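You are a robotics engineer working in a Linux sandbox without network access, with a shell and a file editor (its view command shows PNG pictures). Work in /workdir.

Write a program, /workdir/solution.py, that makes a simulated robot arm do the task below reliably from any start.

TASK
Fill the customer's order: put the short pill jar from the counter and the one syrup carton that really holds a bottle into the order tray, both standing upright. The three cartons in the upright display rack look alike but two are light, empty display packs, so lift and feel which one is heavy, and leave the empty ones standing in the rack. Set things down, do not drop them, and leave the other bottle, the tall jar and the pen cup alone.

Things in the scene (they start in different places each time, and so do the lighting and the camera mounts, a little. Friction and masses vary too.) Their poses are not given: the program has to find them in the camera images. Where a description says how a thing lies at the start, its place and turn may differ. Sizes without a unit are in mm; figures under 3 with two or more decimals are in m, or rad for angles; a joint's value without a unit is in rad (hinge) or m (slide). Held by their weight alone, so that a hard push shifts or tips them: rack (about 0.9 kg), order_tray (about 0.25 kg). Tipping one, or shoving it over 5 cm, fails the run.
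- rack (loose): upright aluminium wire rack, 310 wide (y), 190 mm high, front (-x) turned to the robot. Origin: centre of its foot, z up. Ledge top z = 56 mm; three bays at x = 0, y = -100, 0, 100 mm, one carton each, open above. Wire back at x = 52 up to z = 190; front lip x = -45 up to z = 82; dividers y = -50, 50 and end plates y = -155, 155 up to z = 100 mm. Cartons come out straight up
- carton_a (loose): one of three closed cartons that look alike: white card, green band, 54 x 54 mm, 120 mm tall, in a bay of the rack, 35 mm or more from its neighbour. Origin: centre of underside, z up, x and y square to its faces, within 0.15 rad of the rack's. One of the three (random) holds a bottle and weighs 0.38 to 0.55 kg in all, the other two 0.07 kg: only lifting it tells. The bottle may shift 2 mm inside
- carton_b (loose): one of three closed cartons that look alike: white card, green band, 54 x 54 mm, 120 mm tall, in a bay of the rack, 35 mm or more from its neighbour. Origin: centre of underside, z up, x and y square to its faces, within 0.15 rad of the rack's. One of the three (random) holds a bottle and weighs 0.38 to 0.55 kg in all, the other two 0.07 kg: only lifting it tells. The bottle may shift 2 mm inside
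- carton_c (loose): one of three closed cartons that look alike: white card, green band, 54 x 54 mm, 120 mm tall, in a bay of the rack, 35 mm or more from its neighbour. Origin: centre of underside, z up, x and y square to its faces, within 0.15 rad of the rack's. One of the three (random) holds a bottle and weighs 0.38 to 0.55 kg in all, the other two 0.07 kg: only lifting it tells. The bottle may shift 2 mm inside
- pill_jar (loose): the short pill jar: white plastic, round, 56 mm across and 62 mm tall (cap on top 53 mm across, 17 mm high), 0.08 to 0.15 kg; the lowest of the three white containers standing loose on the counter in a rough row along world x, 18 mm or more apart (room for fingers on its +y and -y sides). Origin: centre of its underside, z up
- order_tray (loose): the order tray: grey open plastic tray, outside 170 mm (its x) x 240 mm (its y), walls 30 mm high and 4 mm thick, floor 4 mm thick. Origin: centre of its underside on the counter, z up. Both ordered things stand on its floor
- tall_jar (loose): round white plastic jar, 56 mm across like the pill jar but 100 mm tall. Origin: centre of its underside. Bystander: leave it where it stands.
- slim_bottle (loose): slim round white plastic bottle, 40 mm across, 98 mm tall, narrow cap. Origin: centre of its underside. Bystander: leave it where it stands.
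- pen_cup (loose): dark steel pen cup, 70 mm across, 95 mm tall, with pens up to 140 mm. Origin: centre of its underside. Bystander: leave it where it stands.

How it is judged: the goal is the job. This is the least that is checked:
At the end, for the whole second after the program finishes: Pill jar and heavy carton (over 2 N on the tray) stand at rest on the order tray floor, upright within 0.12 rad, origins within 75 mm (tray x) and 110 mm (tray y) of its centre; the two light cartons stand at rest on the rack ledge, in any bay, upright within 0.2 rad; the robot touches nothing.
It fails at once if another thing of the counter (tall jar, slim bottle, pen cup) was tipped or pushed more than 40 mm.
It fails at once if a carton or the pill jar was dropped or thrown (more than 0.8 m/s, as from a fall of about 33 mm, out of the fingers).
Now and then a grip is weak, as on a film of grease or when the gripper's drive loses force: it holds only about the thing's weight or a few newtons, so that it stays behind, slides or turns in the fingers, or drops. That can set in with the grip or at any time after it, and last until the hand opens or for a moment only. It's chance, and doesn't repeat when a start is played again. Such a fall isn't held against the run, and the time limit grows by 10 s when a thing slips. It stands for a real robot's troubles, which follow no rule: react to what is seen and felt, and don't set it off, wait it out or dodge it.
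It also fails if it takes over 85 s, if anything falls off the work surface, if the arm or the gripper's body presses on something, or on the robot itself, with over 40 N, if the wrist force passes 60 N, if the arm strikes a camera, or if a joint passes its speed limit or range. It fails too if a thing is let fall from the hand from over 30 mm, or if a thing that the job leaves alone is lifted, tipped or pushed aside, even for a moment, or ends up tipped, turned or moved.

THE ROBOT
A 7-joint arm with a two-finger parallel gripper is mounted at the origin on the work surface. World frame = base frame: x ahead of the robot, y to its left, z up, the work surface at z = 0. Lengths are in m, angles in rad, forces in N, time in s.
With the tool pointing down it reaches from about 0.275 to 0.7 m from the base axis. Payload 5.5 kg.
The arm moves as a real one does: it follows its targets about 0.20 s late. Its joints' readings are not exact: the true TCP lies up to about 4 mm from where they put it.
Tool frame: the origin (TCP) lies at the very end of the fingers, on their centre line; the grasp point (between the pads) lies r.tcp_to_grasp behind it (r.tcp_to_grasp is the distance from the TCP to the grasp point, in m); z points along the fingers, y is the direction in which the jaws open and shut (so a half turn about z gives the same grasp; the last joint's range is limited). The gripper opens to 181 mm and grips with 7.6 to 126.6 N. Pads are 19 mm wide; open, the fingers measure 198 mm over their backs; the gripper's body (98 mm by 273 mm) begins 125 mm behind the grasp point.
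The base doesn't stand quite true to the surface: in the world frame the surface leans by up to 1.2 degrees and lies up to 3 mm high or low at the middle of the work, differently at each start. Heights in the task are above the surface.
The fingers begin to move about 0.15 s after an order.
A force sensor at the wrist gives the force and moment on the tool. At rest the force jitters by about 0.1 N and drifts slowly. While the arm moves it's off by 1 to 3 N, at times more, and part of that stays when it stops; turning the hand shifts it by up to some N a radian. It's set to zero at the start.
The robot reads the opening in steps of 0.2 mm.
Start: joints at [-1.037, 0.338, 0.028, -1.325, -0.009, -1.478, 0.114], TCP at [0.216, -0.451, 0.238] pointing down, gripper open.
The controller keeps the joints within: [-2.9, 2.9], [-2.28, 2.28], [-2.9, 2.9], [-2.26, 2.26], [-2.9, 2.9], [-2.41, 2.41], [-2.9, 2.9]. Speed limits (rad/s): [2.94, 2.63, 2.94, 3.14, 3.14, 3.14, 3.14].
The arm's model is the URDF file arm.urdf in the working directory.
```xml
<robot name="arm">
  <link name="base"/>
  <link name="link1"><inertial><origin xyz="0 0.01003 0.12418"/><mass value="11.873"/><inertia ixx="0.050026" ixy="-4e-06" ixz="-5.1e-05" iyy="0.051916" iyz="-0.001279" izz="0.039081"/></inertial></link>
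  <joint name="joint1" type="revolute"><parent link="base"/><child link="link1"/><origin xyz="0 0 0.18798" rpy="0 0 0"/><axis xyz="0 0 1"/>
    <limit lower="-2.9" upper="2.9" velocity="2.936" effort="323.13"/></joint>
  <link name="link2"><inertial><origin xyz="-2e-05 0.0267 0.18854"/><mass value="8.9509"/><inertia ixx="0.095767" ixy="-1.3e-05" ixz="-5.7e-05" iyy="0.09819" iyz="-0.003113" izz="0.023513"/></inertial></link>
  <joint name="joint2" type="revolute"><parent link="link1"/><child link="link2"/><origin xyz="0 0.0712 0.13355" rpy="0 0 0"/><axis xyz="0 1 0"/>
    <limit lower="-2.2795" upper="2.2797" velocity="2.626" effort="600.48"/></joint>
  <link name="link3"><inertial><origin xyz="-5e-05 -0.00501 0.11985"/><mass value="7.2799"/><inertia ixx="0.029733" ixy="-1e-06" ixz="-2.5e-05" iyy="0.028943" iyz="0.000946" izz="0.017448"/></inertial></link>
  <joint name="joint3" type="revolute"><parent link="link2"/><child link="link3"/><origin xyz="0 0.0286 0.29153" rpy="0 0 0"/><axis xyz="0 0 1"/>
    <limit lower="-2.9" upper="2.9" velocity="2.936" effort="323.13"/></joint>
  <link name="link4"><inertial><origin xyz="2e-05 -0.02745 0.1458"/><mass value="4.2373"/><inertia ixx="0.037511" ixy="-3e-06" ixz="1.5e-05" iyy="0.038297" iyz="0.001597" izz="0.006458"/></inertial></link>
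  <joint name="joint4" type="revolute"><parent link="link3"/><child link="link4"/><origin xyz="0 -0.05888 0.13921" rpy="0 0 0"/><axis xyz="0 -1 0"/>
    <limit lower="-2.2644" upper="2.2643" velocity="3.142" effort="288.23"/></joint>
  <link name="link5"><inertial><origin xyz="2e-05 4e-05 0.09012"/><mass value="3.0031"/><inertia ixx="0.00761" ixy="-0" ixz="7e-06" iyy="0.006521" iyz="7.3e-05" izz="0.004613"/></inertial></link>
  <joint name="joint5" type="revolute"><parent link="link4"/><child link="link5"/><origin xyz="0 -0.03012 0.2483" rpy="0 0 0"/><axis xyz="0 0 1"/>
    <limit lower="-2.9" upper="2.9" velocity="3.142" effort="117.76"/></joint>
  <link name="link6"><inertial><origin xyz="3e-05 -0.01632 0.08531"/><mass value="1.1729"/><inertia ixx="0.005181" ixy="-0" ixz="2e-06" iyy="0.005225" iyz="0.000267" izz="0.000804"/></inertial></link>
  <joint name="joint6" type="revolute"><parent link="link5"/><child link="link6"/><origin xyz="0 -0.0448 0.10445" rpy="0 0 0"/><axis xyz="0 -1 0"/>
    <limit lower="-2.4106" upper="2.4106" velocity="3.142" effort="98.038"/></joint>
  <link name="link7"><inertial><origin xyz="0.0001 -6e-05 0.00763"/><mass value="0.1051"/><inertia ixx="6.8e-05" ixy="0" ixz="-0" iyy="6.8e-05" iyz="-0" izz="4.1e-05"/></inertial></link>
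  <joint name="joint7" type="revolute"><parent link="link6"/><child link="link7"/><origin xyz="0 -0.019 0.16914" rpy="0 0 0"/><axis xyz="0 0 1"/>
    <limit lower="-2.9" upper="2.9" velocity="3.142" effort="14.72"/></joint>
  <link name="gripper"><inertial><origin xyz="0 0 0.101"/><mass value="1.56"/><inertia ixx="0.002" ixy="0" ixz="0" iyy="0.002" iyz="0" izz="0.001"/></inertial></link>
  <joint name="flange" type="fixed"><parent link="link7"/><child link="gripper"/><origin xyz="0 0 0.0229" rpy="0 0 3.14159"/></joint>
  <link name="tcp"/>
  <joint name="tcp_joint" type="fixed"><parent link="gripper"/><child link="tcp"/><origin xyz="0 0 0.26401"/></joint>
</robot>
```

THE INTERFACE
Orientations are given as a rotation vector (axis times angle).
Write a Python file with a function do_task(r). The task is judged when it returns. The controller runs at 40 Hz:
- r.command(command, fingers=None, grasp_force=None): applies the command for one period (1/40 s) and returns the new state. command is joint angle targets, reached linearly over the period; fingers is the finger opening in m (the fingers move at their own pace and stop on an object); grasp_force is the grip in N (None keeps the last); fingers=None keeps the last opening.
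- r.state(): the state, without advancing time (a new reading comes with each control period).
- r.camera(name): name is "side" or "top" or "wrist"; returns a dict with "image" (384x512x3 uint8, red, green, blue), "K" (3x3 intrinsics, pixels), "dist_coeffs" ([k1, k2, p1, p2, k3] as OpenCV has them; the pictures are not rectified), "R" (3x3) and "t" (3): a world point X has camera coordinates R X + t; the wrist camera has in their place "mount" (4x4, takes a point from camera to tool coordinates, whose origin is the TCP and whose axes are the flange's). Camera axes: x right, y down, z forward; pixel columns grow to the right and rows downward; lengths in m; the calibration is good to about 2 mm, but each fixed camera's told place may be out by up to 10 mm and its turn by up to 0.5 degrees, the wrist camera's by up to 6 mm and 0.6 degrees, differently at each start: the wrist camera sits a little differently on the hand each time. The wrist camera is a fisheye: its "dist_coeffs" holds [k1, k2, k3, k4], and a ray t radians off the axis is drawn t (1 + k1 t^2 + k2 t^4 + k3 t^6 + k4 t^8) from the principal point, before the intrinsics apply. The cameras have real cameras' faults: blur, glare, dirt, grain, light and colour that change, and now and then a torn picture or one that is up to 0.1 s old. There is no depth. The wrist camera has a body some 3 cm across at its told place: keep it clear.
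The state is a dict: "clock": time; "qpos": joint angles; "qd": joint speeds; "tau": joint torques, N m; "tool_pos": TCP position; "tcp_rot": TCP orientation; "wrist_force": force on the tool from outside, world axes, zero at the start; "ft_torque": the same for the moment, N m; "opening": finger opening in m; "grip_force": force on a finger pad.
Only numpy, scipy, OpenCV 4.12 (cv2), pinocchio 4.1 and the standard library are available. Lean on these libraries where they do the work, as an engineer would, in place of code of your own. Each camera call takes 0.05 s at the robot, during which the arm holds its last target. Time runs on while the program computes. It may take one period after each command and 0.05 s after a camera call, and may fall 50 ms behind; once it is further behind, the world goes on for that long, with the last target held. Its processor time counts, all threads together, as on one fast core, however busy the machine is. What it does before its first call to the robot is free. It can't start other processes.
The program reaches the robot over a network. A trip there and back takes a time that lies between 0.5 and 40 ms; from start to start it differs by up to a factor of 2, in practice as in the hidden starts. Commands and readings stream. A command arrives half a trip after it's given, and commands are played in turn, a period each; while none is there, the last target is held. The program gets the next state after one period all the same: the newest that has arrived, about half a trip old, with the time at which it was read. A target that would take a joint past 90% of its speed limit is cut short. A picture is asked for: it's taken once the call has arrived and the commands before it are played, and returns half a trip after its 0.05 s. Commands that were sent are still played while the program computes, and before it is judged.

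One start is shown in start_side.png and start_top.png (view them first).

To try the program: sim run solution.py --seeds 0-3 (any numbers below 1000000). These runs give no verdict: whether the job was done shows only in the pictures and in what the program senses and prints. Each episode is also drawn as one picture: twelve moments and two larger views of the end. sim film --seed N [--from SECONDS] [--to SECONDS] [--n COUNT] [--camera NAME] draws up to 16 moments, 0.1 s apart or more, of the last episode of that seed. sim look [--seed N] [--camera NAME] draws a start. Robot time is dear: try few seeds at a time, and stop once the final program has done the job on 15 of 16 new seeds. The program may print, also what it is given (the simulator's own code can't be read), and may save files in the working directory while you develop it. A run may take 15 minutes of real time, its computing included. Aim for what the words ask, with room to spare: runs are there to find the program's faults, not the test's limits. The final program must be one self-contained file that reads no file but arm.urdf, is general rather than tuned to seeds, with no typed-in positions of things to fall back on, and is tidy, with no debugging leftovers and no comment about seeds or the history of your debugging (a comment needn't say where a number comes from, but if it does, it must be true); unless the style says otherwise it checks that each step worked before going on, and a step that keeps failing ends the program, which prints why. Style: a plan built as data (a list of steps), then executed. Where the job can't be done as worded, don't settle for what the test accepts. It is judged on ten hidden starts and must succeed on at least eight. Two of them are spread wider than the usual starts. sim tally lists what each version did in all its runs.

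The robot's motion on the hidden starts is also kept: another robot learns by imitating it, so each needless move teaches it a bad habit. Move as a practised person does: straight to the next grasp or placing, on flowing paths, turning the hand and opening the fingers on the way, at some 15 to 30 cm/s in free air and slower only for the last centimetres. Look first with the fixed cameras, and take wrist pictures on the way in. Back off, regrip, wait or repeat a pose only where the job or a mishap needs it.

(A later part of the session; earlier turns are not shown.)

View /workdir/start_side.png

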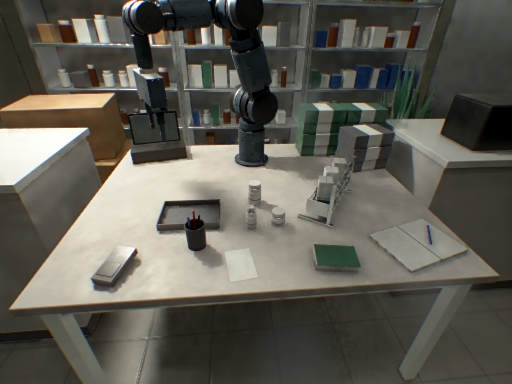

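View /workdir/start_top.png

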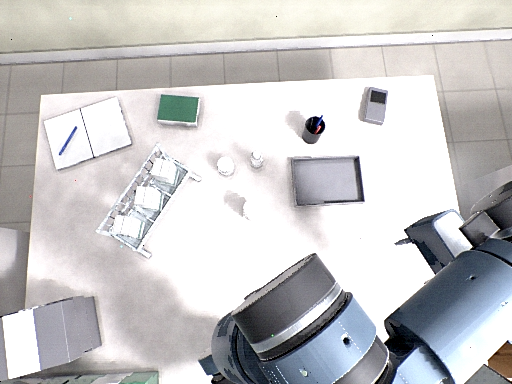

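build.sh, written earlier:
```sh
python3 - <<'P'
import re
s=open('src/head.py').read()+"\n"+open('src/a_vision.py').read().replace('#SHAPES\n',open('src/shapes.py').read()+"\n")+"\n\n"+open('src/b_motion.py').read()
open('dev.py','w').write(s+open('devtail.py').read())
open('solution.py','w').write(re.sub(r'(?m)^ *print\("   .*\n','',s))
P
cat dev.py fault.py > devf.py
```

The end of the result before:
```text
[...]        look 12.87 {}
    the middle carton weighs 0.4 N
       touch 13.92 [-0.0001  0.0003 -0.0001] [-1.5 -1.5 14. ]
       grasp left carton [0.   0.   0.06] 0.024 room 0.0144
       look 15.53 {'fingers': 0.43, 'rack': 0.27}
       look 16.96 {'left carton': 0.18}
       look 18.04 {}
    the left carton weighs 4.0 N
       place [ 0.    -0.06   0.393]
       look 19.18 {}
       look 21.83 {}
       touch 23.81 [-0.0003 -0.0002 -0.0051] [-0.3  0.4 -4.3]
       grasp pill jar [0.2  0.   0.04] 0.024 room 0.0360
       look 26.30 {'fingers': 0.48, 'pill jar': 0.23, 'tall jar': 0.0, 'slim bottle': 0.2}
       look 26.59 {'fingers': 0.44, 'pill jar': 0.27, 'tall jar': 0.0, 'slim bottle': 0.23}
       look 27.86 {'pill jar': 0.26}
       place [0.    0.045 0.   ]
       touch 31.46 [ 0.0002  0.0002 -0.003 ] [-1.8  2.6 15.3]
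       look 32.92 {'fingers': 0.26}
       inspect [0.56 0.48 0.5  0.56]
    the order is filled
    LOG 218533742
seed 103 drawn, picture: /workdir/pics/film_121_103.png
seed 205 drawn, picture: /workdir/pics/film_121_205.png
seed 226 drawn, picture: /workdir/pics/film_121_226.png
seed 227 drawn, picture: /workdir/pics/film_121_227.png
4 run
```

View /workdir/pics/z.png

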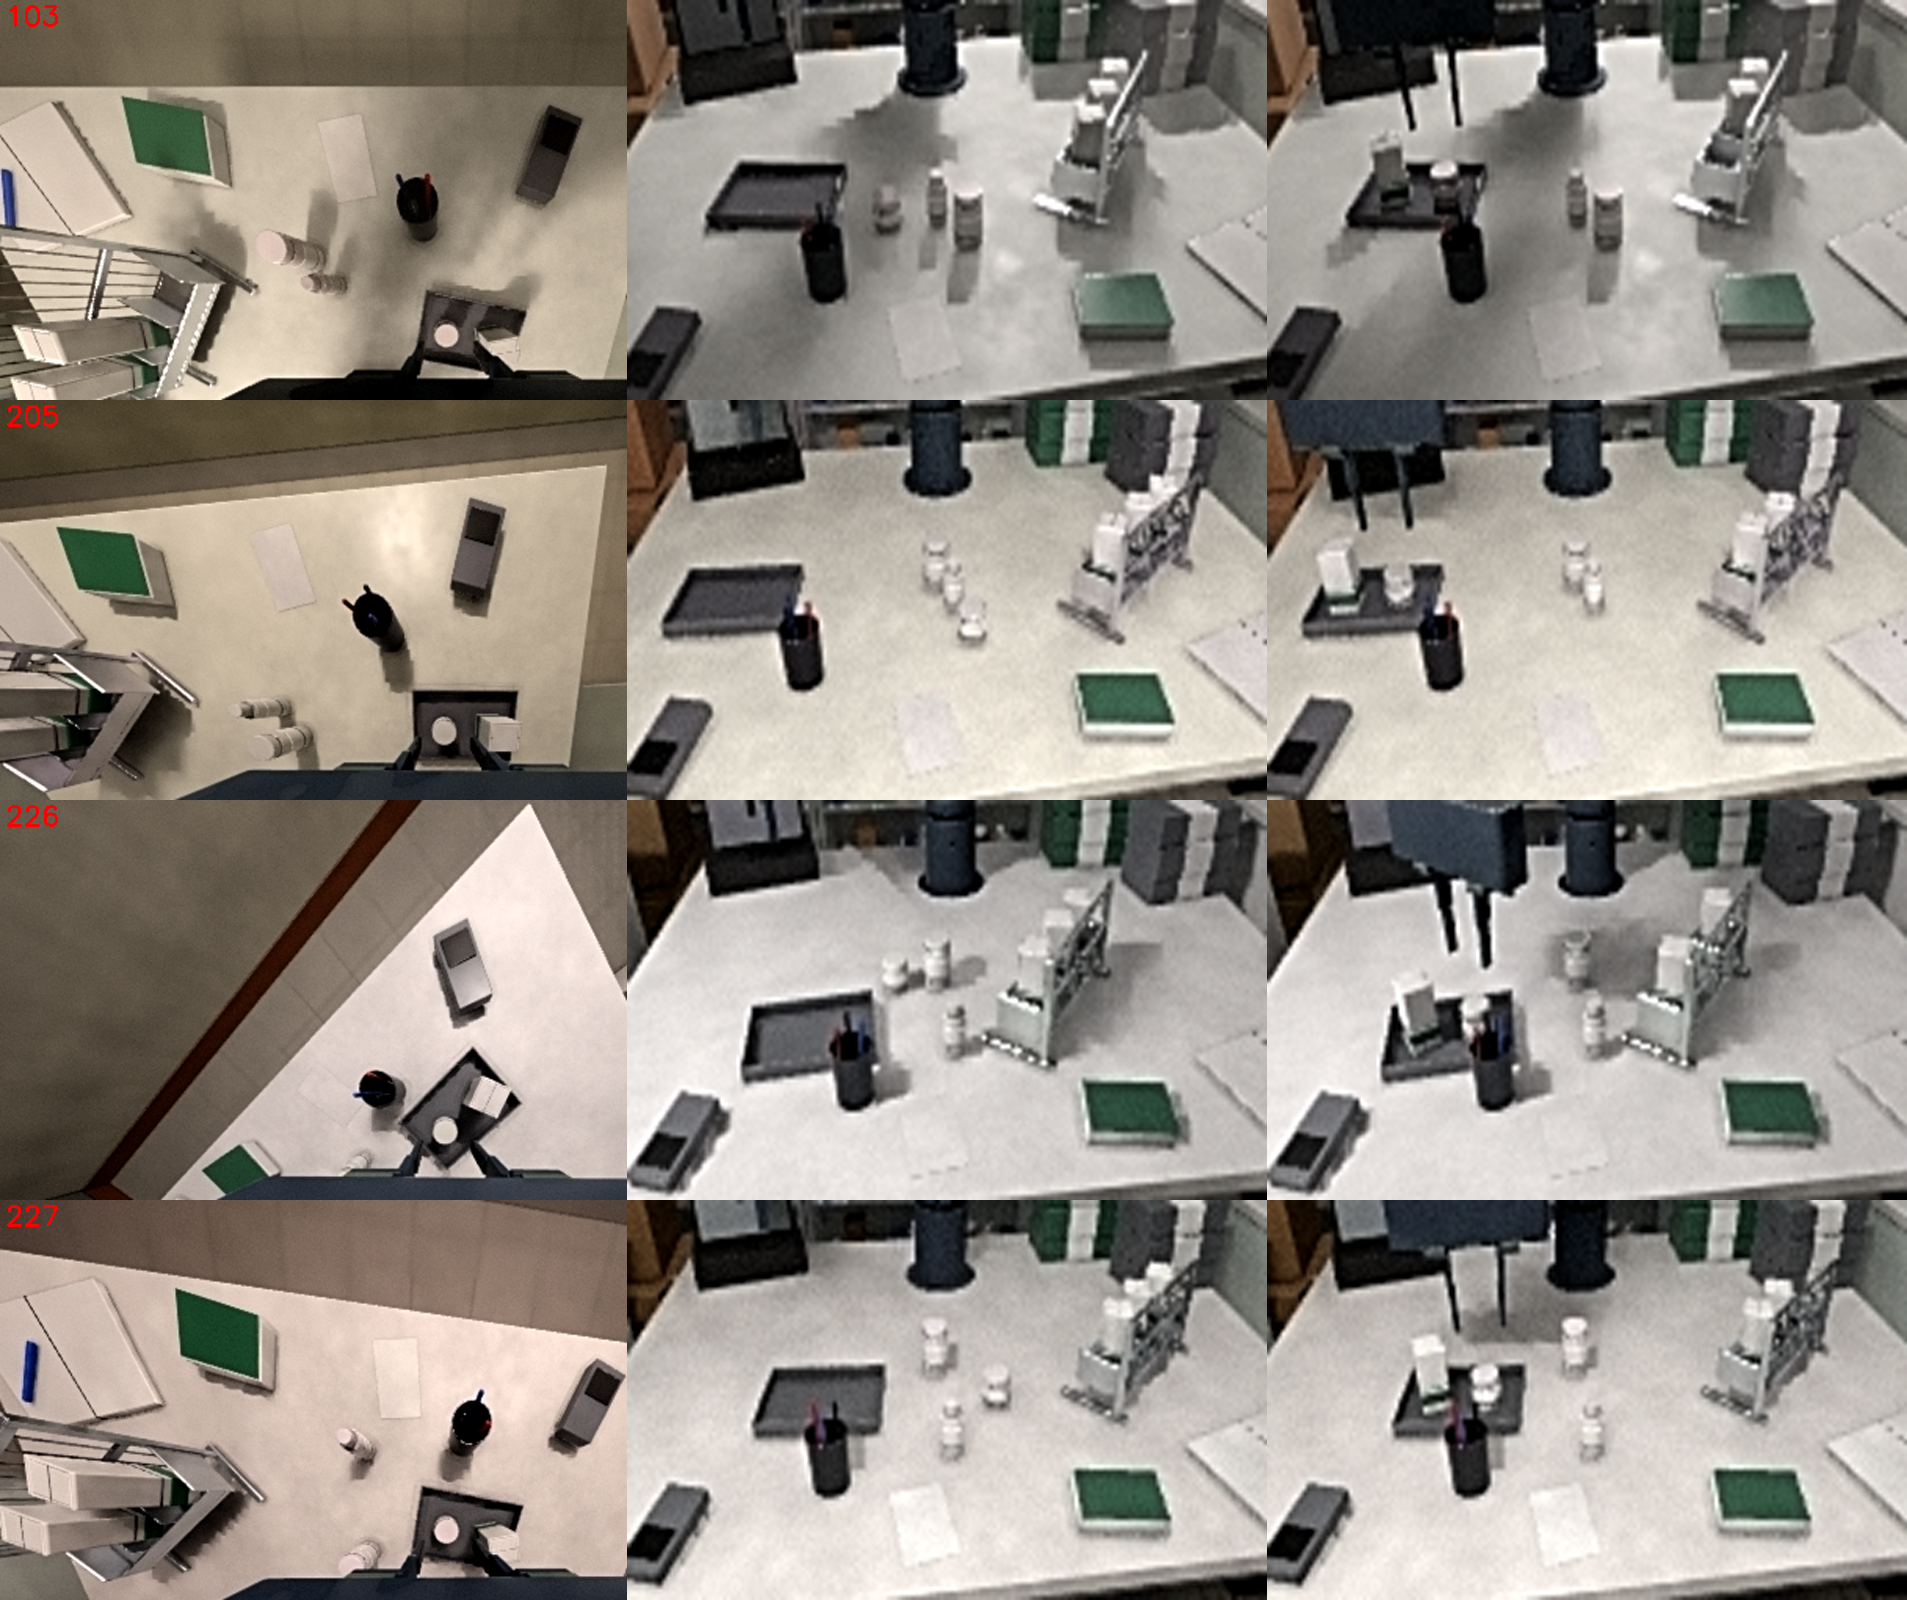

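```bash
cd /workdir && python3 - <<'E'
from ed import Ed
with Ed('src/b_motion.py') as e:
    e.rep('''-doubt - self.slid))),''','''-2 * doubt - self.slid))),''')
    e.rep('''until it is felt to stand, at most `doubt` from the goal's height, and let go.''','''until it is felt to stand, creeping from `doubt` above the goal, and let go.''')
E
sh build.sh; awk 'length>120{print FILENAME": "FNR}' solution.py; md5sum solution.py; sim run solution.py --seeds 104-107 2>&1 | tee fin_104.txt | grep -v "drawn\|printed"; python3 fe.py 104 105 106 107
```

View /workdir/pics/z.png

```text
2a6dd997346876aec3a6f4717b114be4  solution.py
seed 104: ran (33.46 s, 1.69 s of it while the program computed)
  peaks (forces smoothed over 0.04 s; joint_speed as a share of its limit): {'wrist_N': 22.53, 'joint_speed': 0.25}
    7.4 s, take: the grip on the right carton went weak
    the right carton weighs 0.2 N
    the middle carton weighs 4.3 N
    the order is filled
seed 105: ran (27.94 s, 1.53 s of it while the program computed)
  peaks (forces smoothed over 0.04 s; joint_speed as a share of its limit): {'wrist_N': 21.95, 'joint_speed': 0.26}
    the right carton weighs 0.7 N
    the middle carton weighs 3.8 N
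    the order is filled
seed 106: ran (32.67 s, 1.62 s of it while the program computed)
  peaks (forces smoothed over 0.04 s; joint_speed as a share of its limit): {'wrist_N': 21.52, 'joint_speed': 0.23}
    7.1 s, take: the grip on the right carton went weak
    the right carton weighs 0.5 N
    the middle carton weighs 3.9 N
    the order is filled
seed 107: ran (27.31 s, 1.64 s of it while the program computed)
  peaks (forces smoothed over 0.04 s; joint_speed as a share of its limit): {'wrist_N': 21.02, 'joint_speed': 0.24}
    the right carton weighs 0.5 N
    the middle carton weighs 4.6 N
    the order is filled
4 run
```

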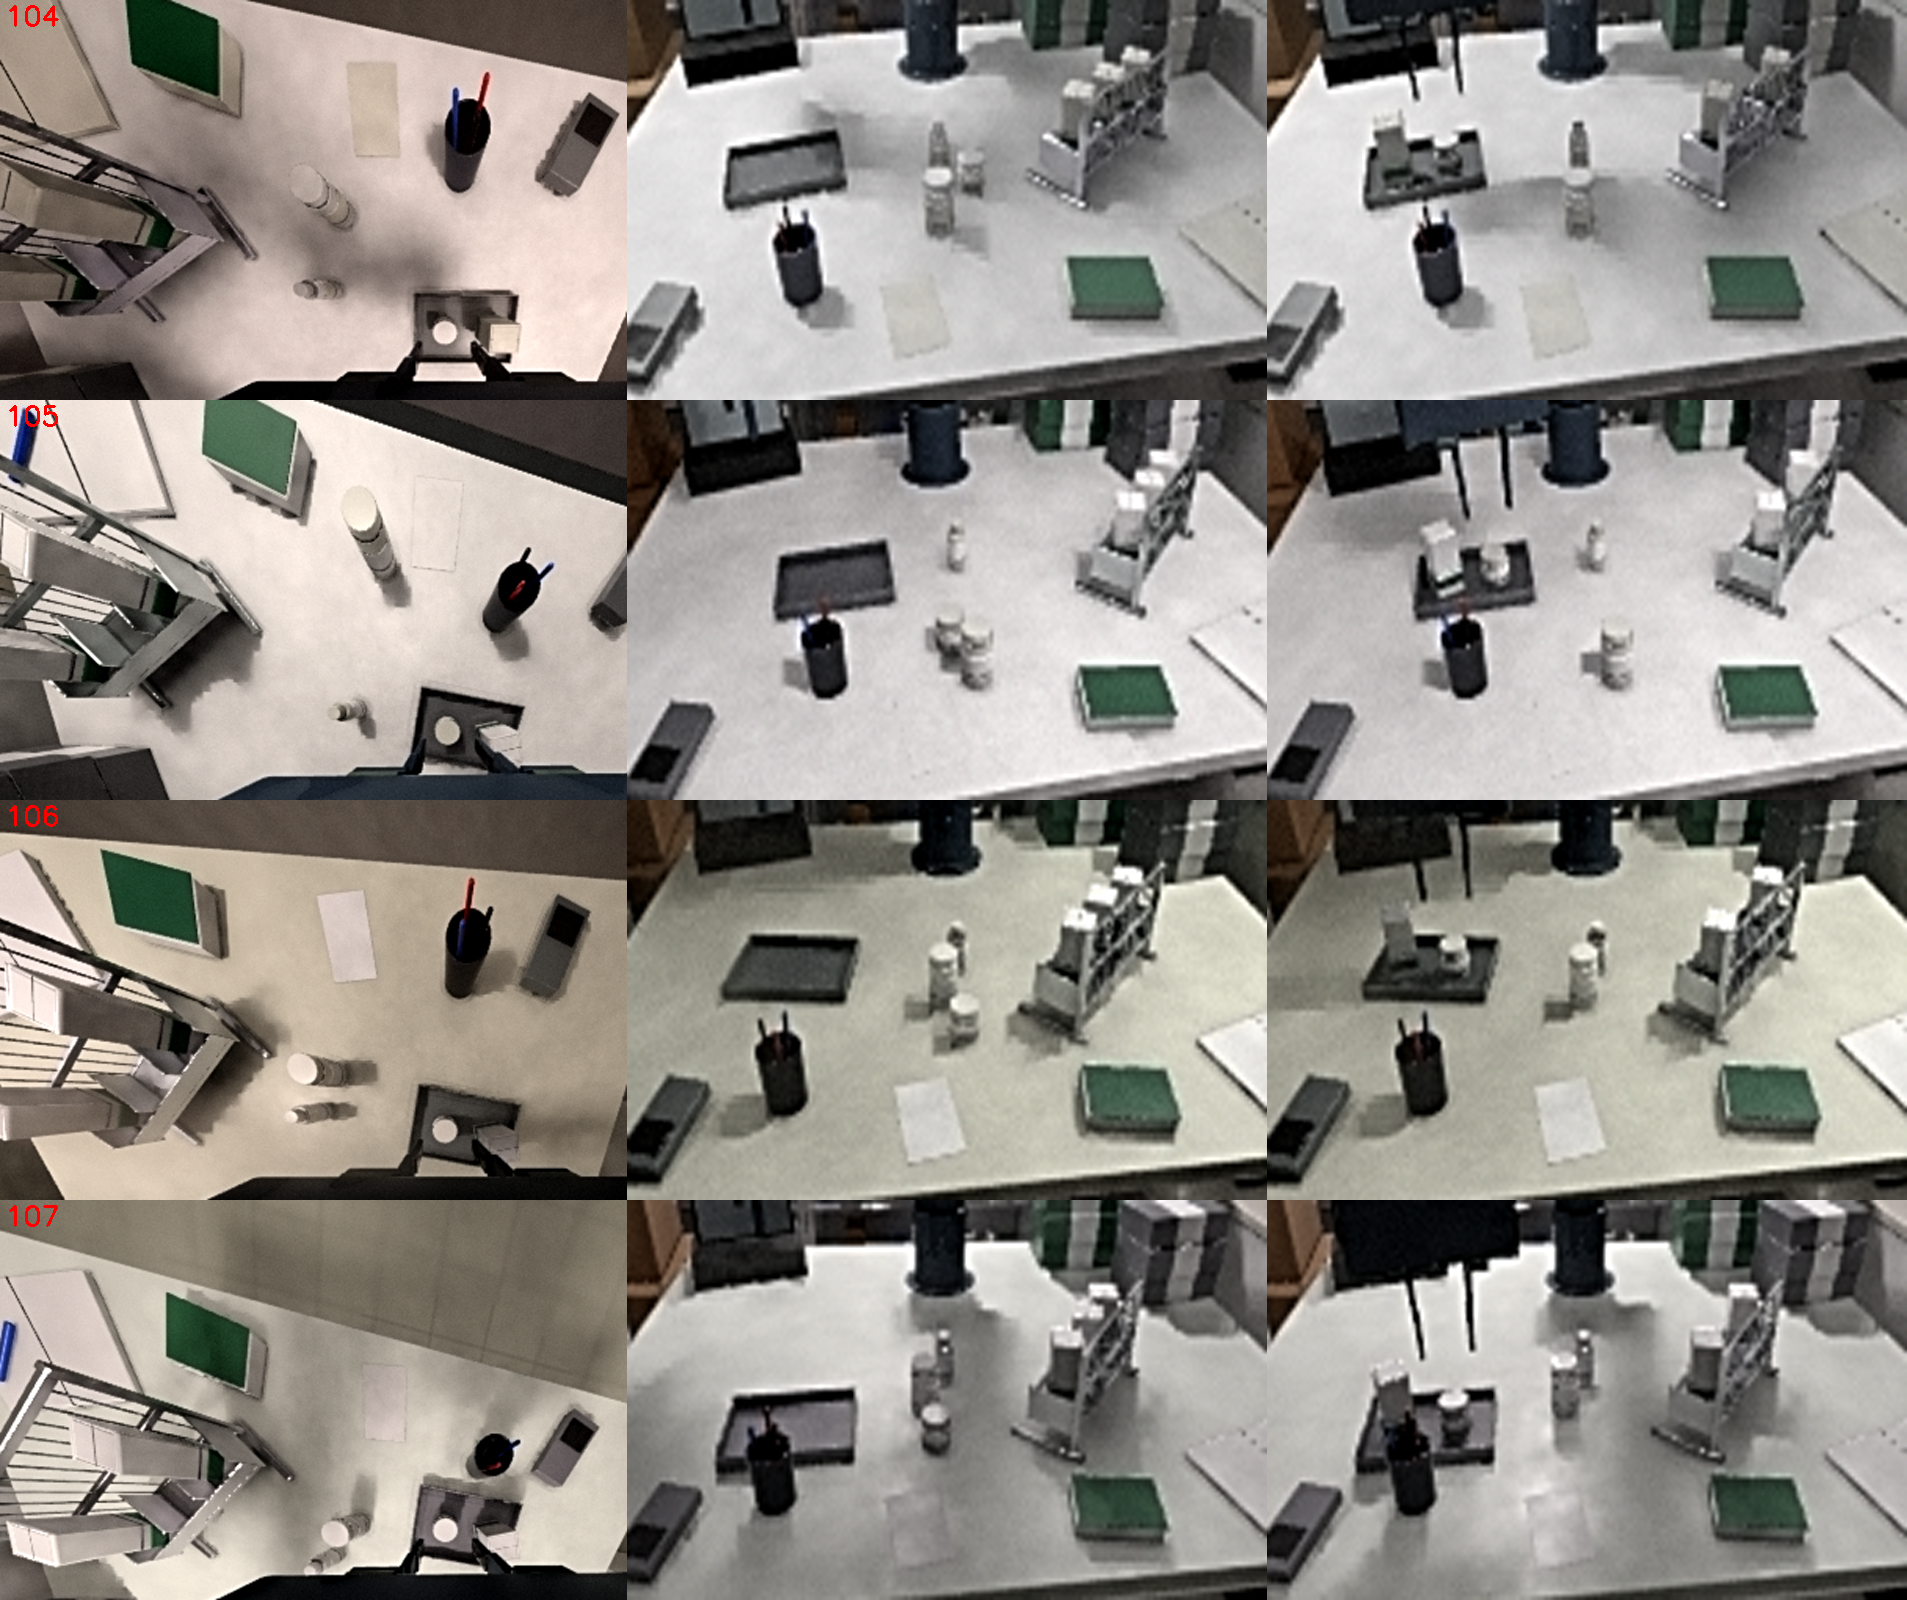

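```bash
cd /workdir && sim run solution.py --seeds 108-111 2>&1 | tee fin_108.txt | grep -v "drawn\|printed"; python3 fe.py 108 109 110 111
```

View /workdir/pics/z.png

```text
seed 108: ran (21.19 s, 1.56 s of it while the program computed)
  peaks (forces smoothed over 0.04 s; joint_speed as a share of its limit): {'wrist_N': 23.33, 'joint_speed': 0.25}
    the right carton weighs 3.5 N
    the order is filled
seed 109: ran (32.62 s, 1.66 s of it while the program computed)
  peaks (forces smoothed over 0.04 s; joint_speed as a share of its limit): {'wrist_N': 18.78, 'joint_speed': 0.26}
    the right carton weighs 0.3 N
    the middle carton weighs 0.5 N
    the left carton weighs 3.9 N
    the order is filled
seed 110: ran (24.79 s, 1.59 s of it while the program computed)
  peaks (forces smoothed over 0.04 s; joint_speed as a share of its limit): {'wrist_N': 20.95, 'joint_speed': 0.34}
    the right carton weighs 4.5 N
    the order is filled
seed 111: ran (36.8 s, 1.65 s of it while the program computed)
  peaks (forces smoothed over 0.04 s; joint_speed as a share of its limit): {'wrist_N': 21.3, 'joint_speed': 0.24}
    the right carton weighs 0.3 N
    11.8 s, take: the grip on the middle carton went weak
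    the middle carton weighs 0.5 N
    the left carton weighs 3.5 N
    the order is filled
4 run
```

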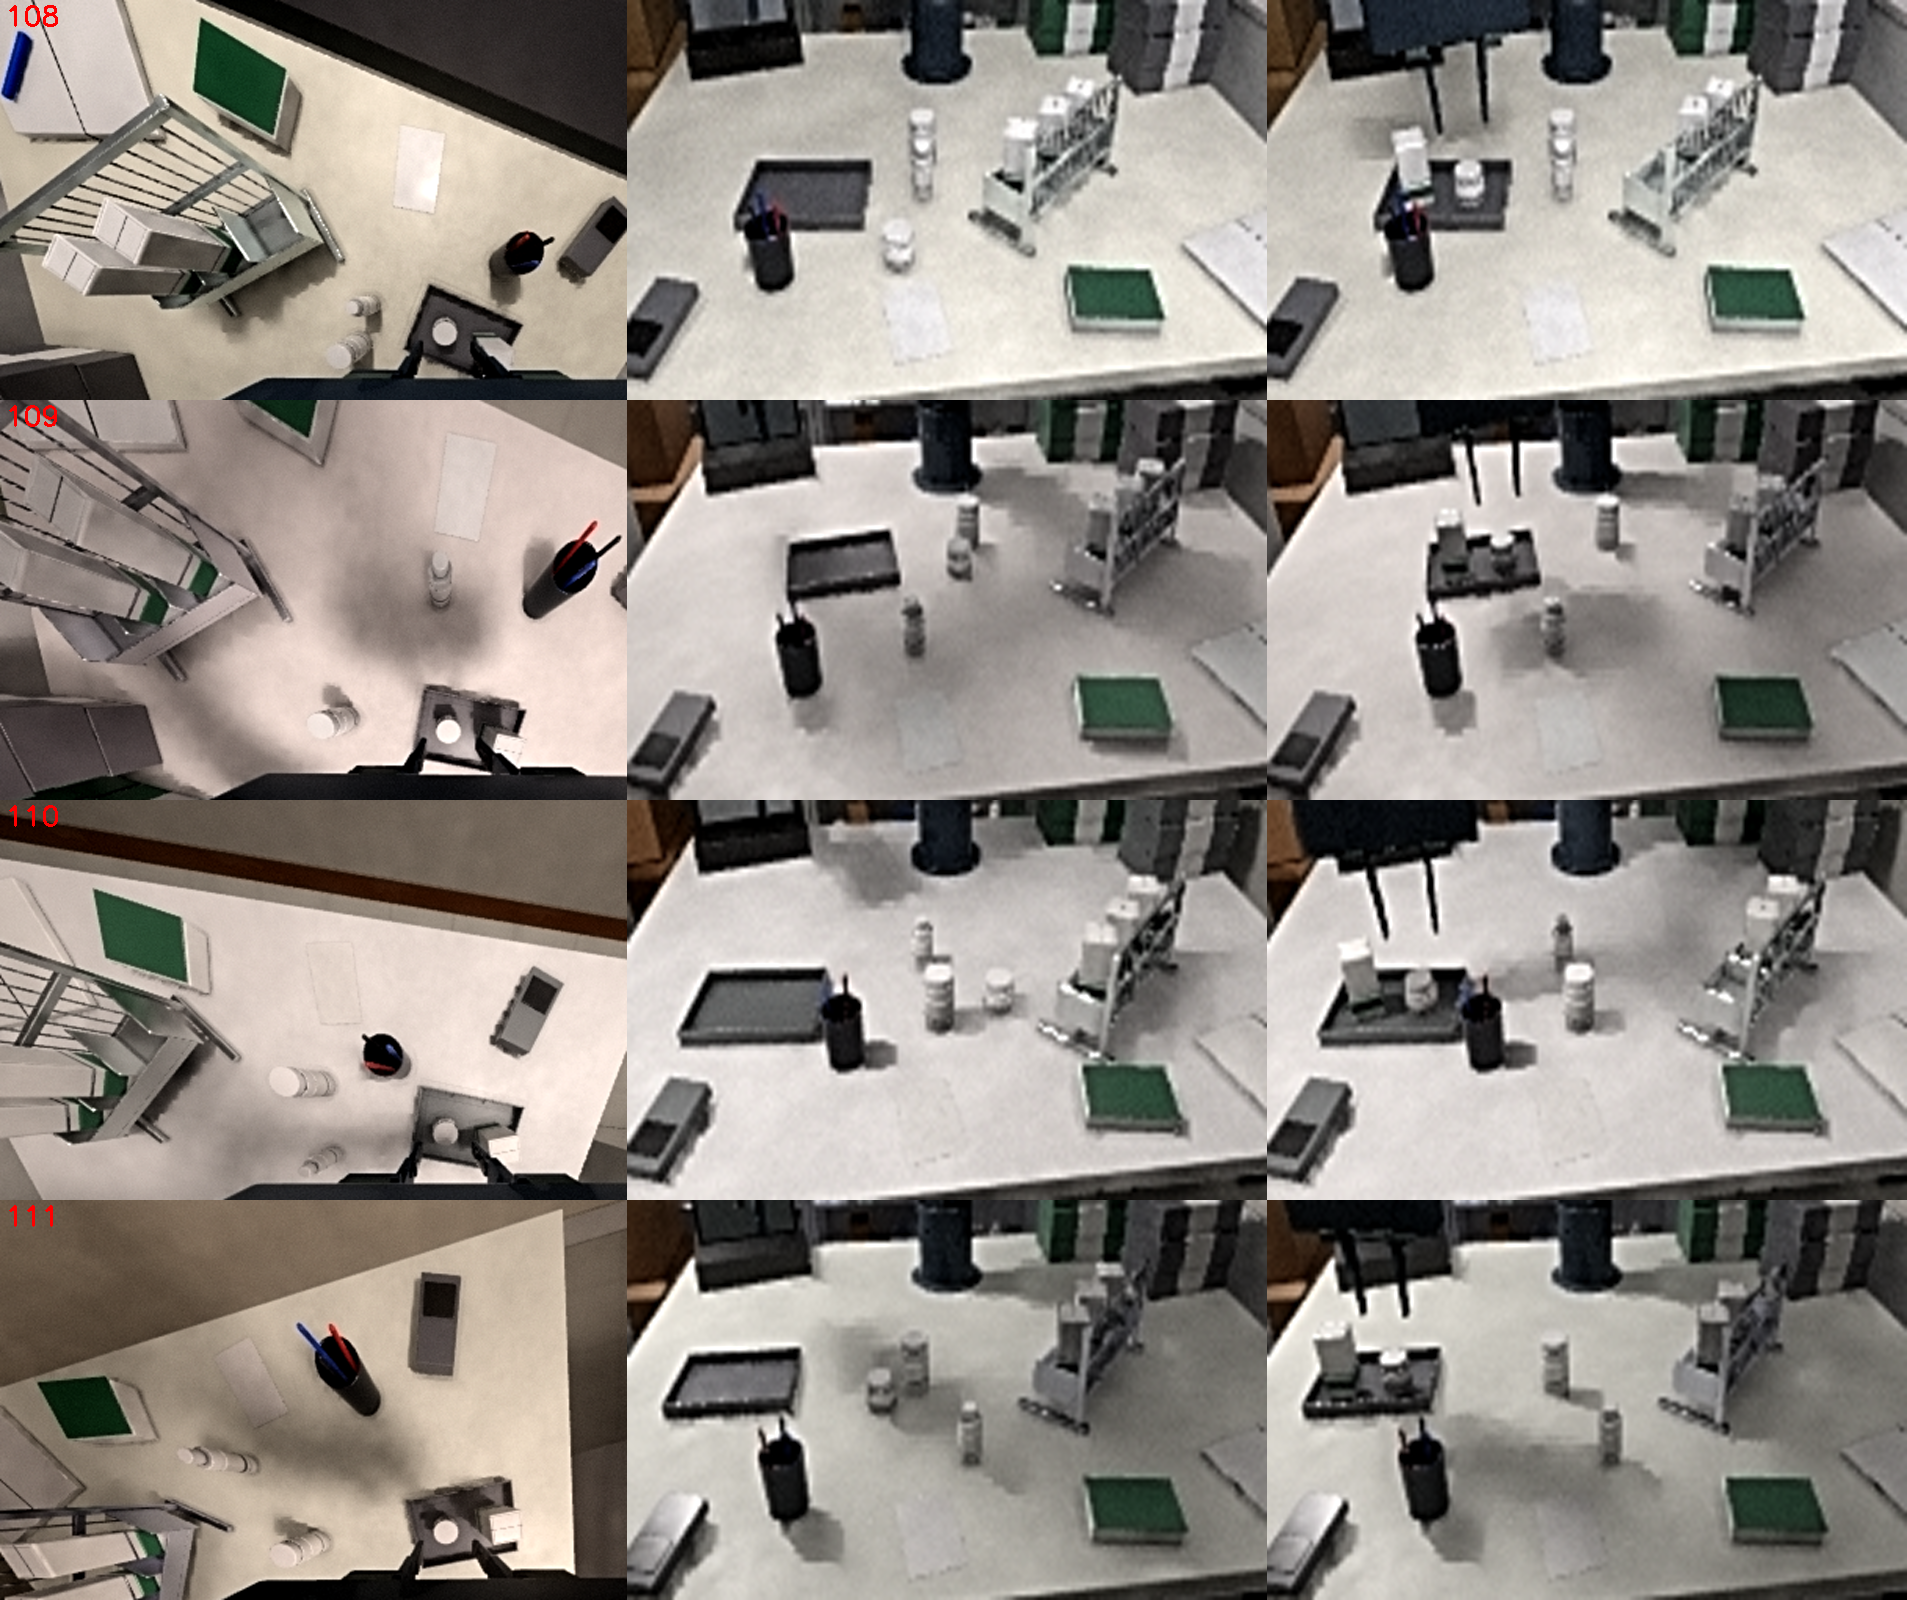

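```bash
cd /workdir && sim run solution.py --seeds 112-115 2>&1 | tee fin_112.txt | grep -v "drawn\|printed"; python3 fe.py 112 113 114 115
```

View /workdir/pics/z.png

```text
seed 112: ran (32.73 s, 1.51 s of it while the program computed)
  peaks (forces smoothed over 0.04 s; joint_speed as a share of its limit): {'wrist_N': 21.72, 'joint_speed': 0.23}
    the right carton weighs 0.3 N
    the middle carton weighs 0.9 N
    the left carton weighs 4.4 N
    the order is filled
seed 113: ran (35.55 s, 1.56 s of it while the program computed)
  peaks (forces smoothed over 0.04 s; joint_speed as a share of its limit): {'wrist_N': 20.53, 'joint_speed': 0.27}
    the right carton weighs 0.8 N
    the middle carton weighs -0.2 N
    17.4 s, take: the grip on the left carton went weak
    the left carton weighs 4.1 N
    the order is filled
seed 114: ran (31.14 s, 1.68 s of it while the program computed)
  peaks (forces smoothed over 0.04 s; joint_speed as a share of its limit): {'wrist_N': 21.71, 'joint_speed': 0.27}
    the right carton weighs 0.4 N
    the middle carton weighs 0.4 N
    the left carton weighs 4.1 N
    the order is filled
seed 115: ran (31.27 s, 1.51 s of it while the program computed)
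  peaks (forces smoothed over 0.04 s; joint_speed as a share of its limit): {'wrist_N': 23.63, 'joint_speed': 0.23}
    the right carton weighs 0.1 N
    the middle carton weighs 0.1 N
    the left carton weighs 4.6 N
    the order is filled
4 run
```

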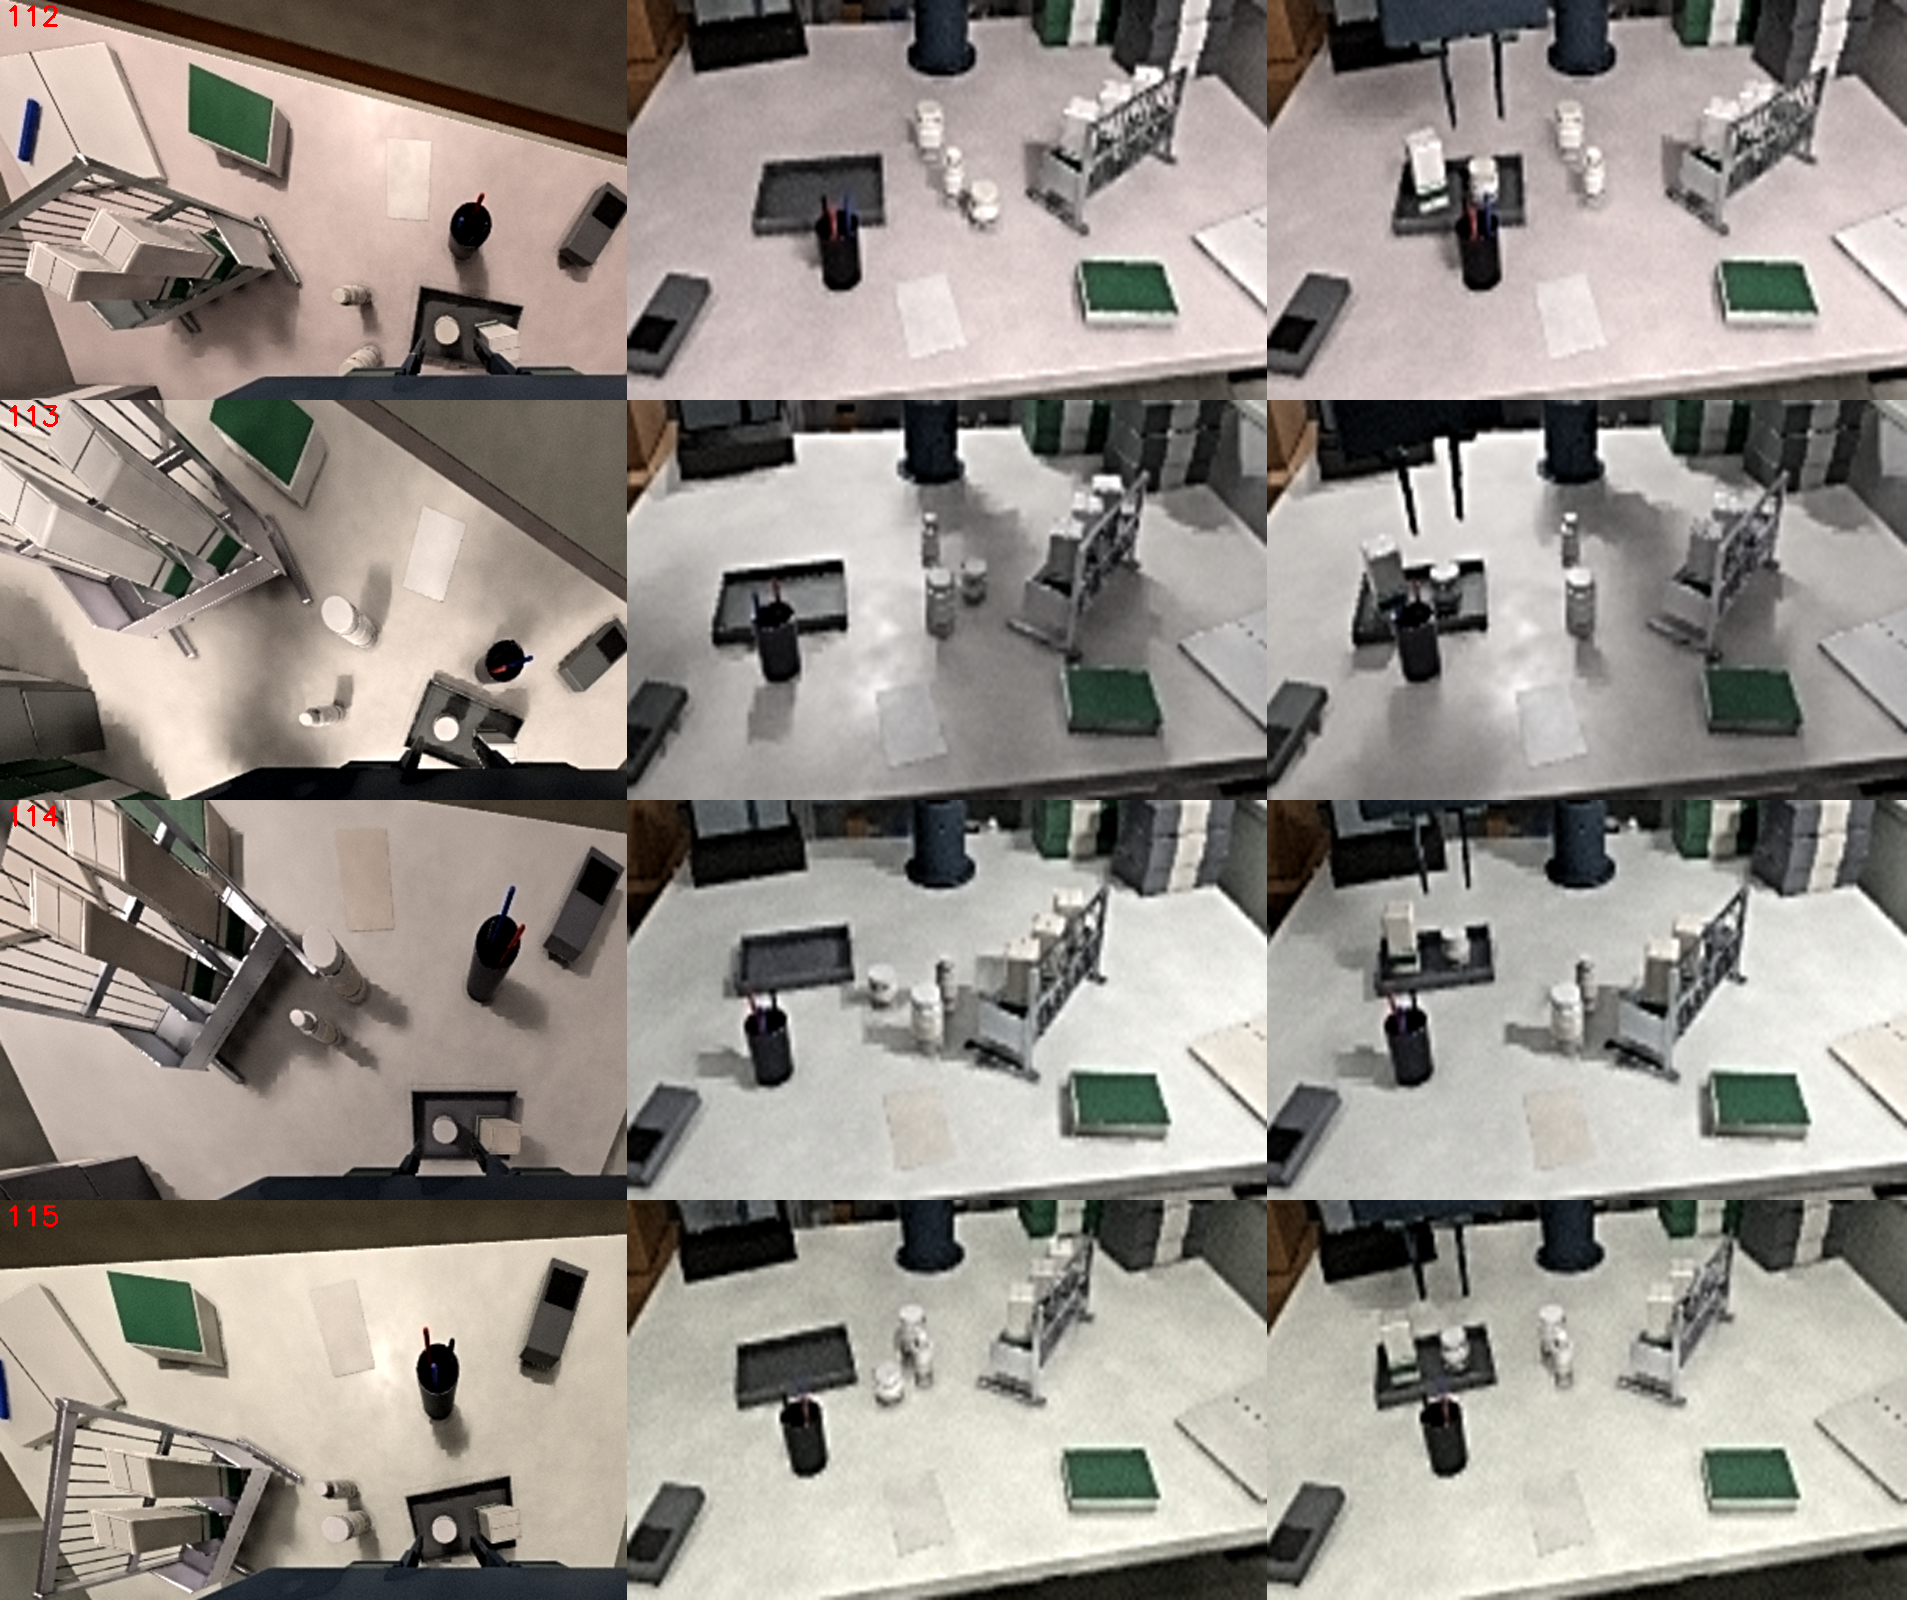

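```bash
cd /workdir && sim run solution.py --seeds 116-119 2>&1 | tee fin_116.txt | grep -v "drawn\|printed"; python3 fe.py 116 117 118 119; sim tally | tail -7; md5sum solution.py; grep -n "open(\|seed\|debug\|^import\|^from" solution.py
```

View /workdir/pics/z.png

```text
seed 116: ran (26.74 s, 1.45 s of it while the program computed)
  peaks (forces smoothed over 0.04 s; joint_speed as a share of its limit): {'wrist_N': 21.77, 'joint_speed': 0.28}
    the right carton weighs 0.5 N
    the middle carton weighs 3.9 N
    the order is filled
seed 117: ran (34.73 s, 1.59 s of it while the program computed)
  peaks (forces smoothed over 0.04 s; joint_speed as a share of its limit): {'wrist_N': 21.05, 'joint_speed': 0.32}
    the right carton weighs 0.6 N
    the middle carton weighs 0.5 N
    the left carton weighs 4.0 N
    the order is filled
seed 118: ran (23.52 s, 1.62 s of it while the program computed)
  peaks (forces smoothed over 0.04 s; joint_speed as a share of its limit): {'wrist_N': 15.44, 'joint_speed': 0.4}
    the right carton weighs 5.0 N
    the order is filled
seed 119: ran (29.92 s, 1.56 s of it while the program computed)
  peaks (forces smoothed over 0.04 s; joint_speed as a share of its limit): {'wrist_N': 19.41, 'joint_speed': 0.25}
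    the right carton weighs 0.4 N
    the middle carton weighs 3.9 N
    the order is filled
4 run
version 12, dev.py: 8 runs, on seeds 11-18; peak wrist force 25 N, highest fall 1 mm, largest shift of a thing to be left alone 680 mm
version 13, dev.py: 1 runs, on seeds 11; peak wrist force 23 N, highest fall 1 mm, largest shift of a thing to be left alone 627 mm
version 14, solution.py: 4 runs, on seeds 100-103; peak wrist force 24 N, highest fall 1 mm, largest shift of a thing to be left alone 772 mm
version 15, dev.py: 1 runs, on seeds 103; peak wrist force 2 N, highest fall 0 mm, largest shift of a thing to be left alone 0 mm
version 16, probe.py: 48 runs, on seeds 200-247; peak wrist force 0 N, highest fall 0 mm, largest shift of a thing to be left alone 0 mm
version 17, dev.py: 4 runs, on seeds 103,205,226-227; peak wrist force 24 N, highest fall 1 mm, largest shift of a thing to be left alone 966 mm
version 18, solution.py as it stands: 16 runs, on seeds 104-119; peak wrist force 24 N, highest fall 5 mm, largest shift of a thing to be left alone 857 mm
2a6dd997346876aec3a6f4717b114be4  solution.py
9:import collections
10:import copy
11:import functools
12:import itertools
14:import cv2
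15:import numpy as np
16:import pinocchio as pin
17:from scipy import ndimage
```

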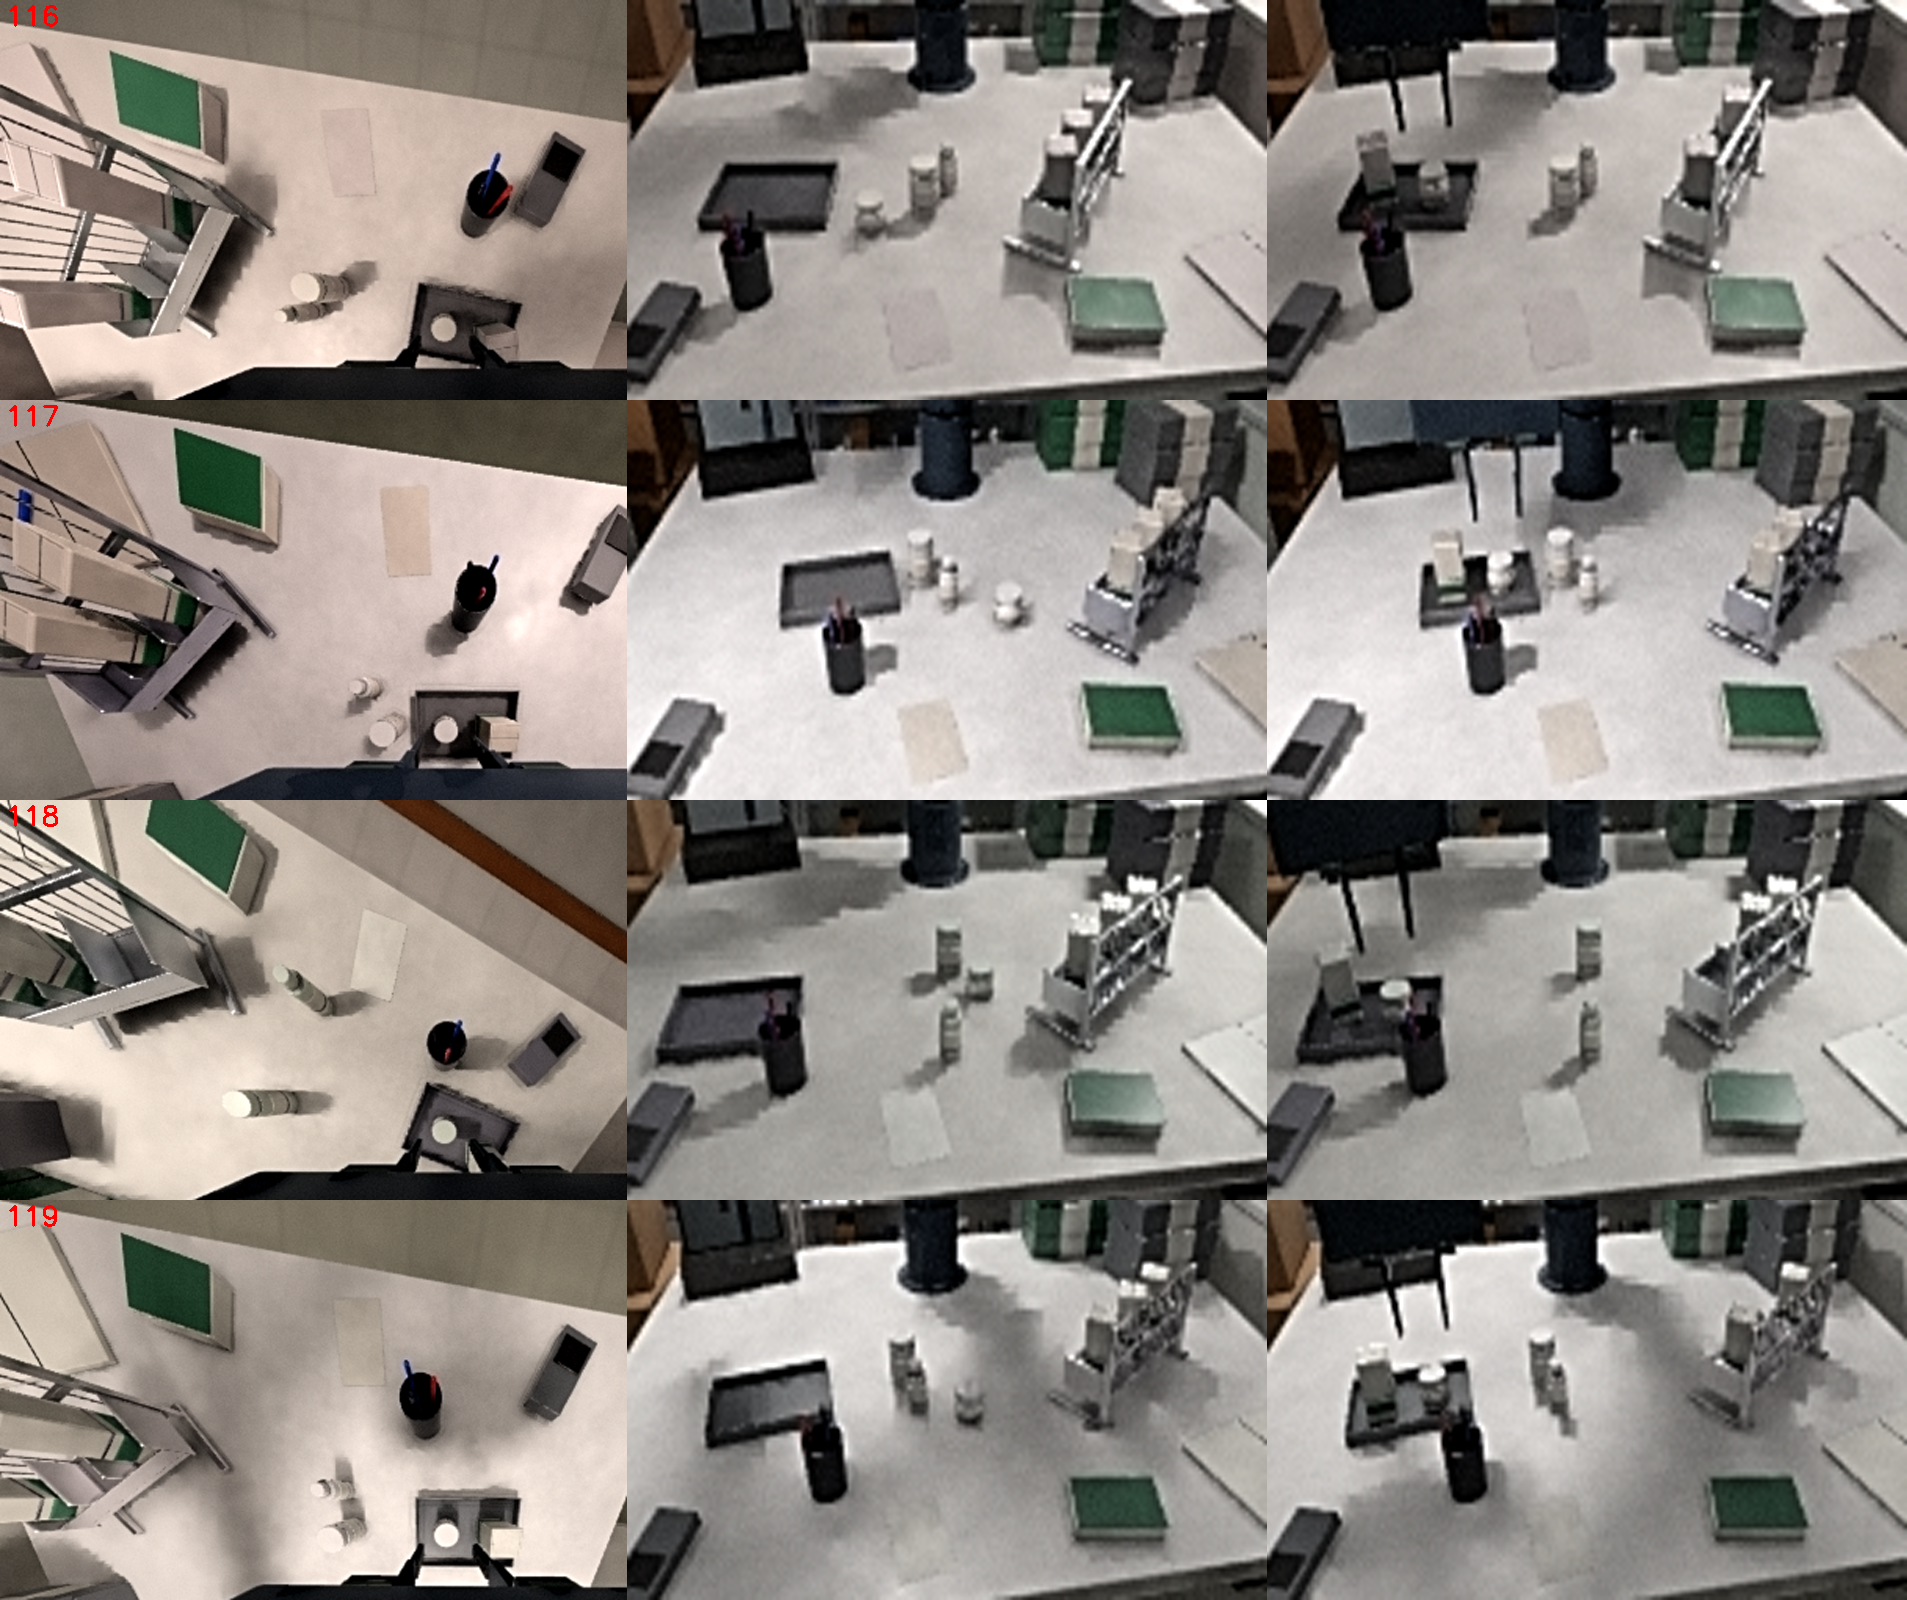

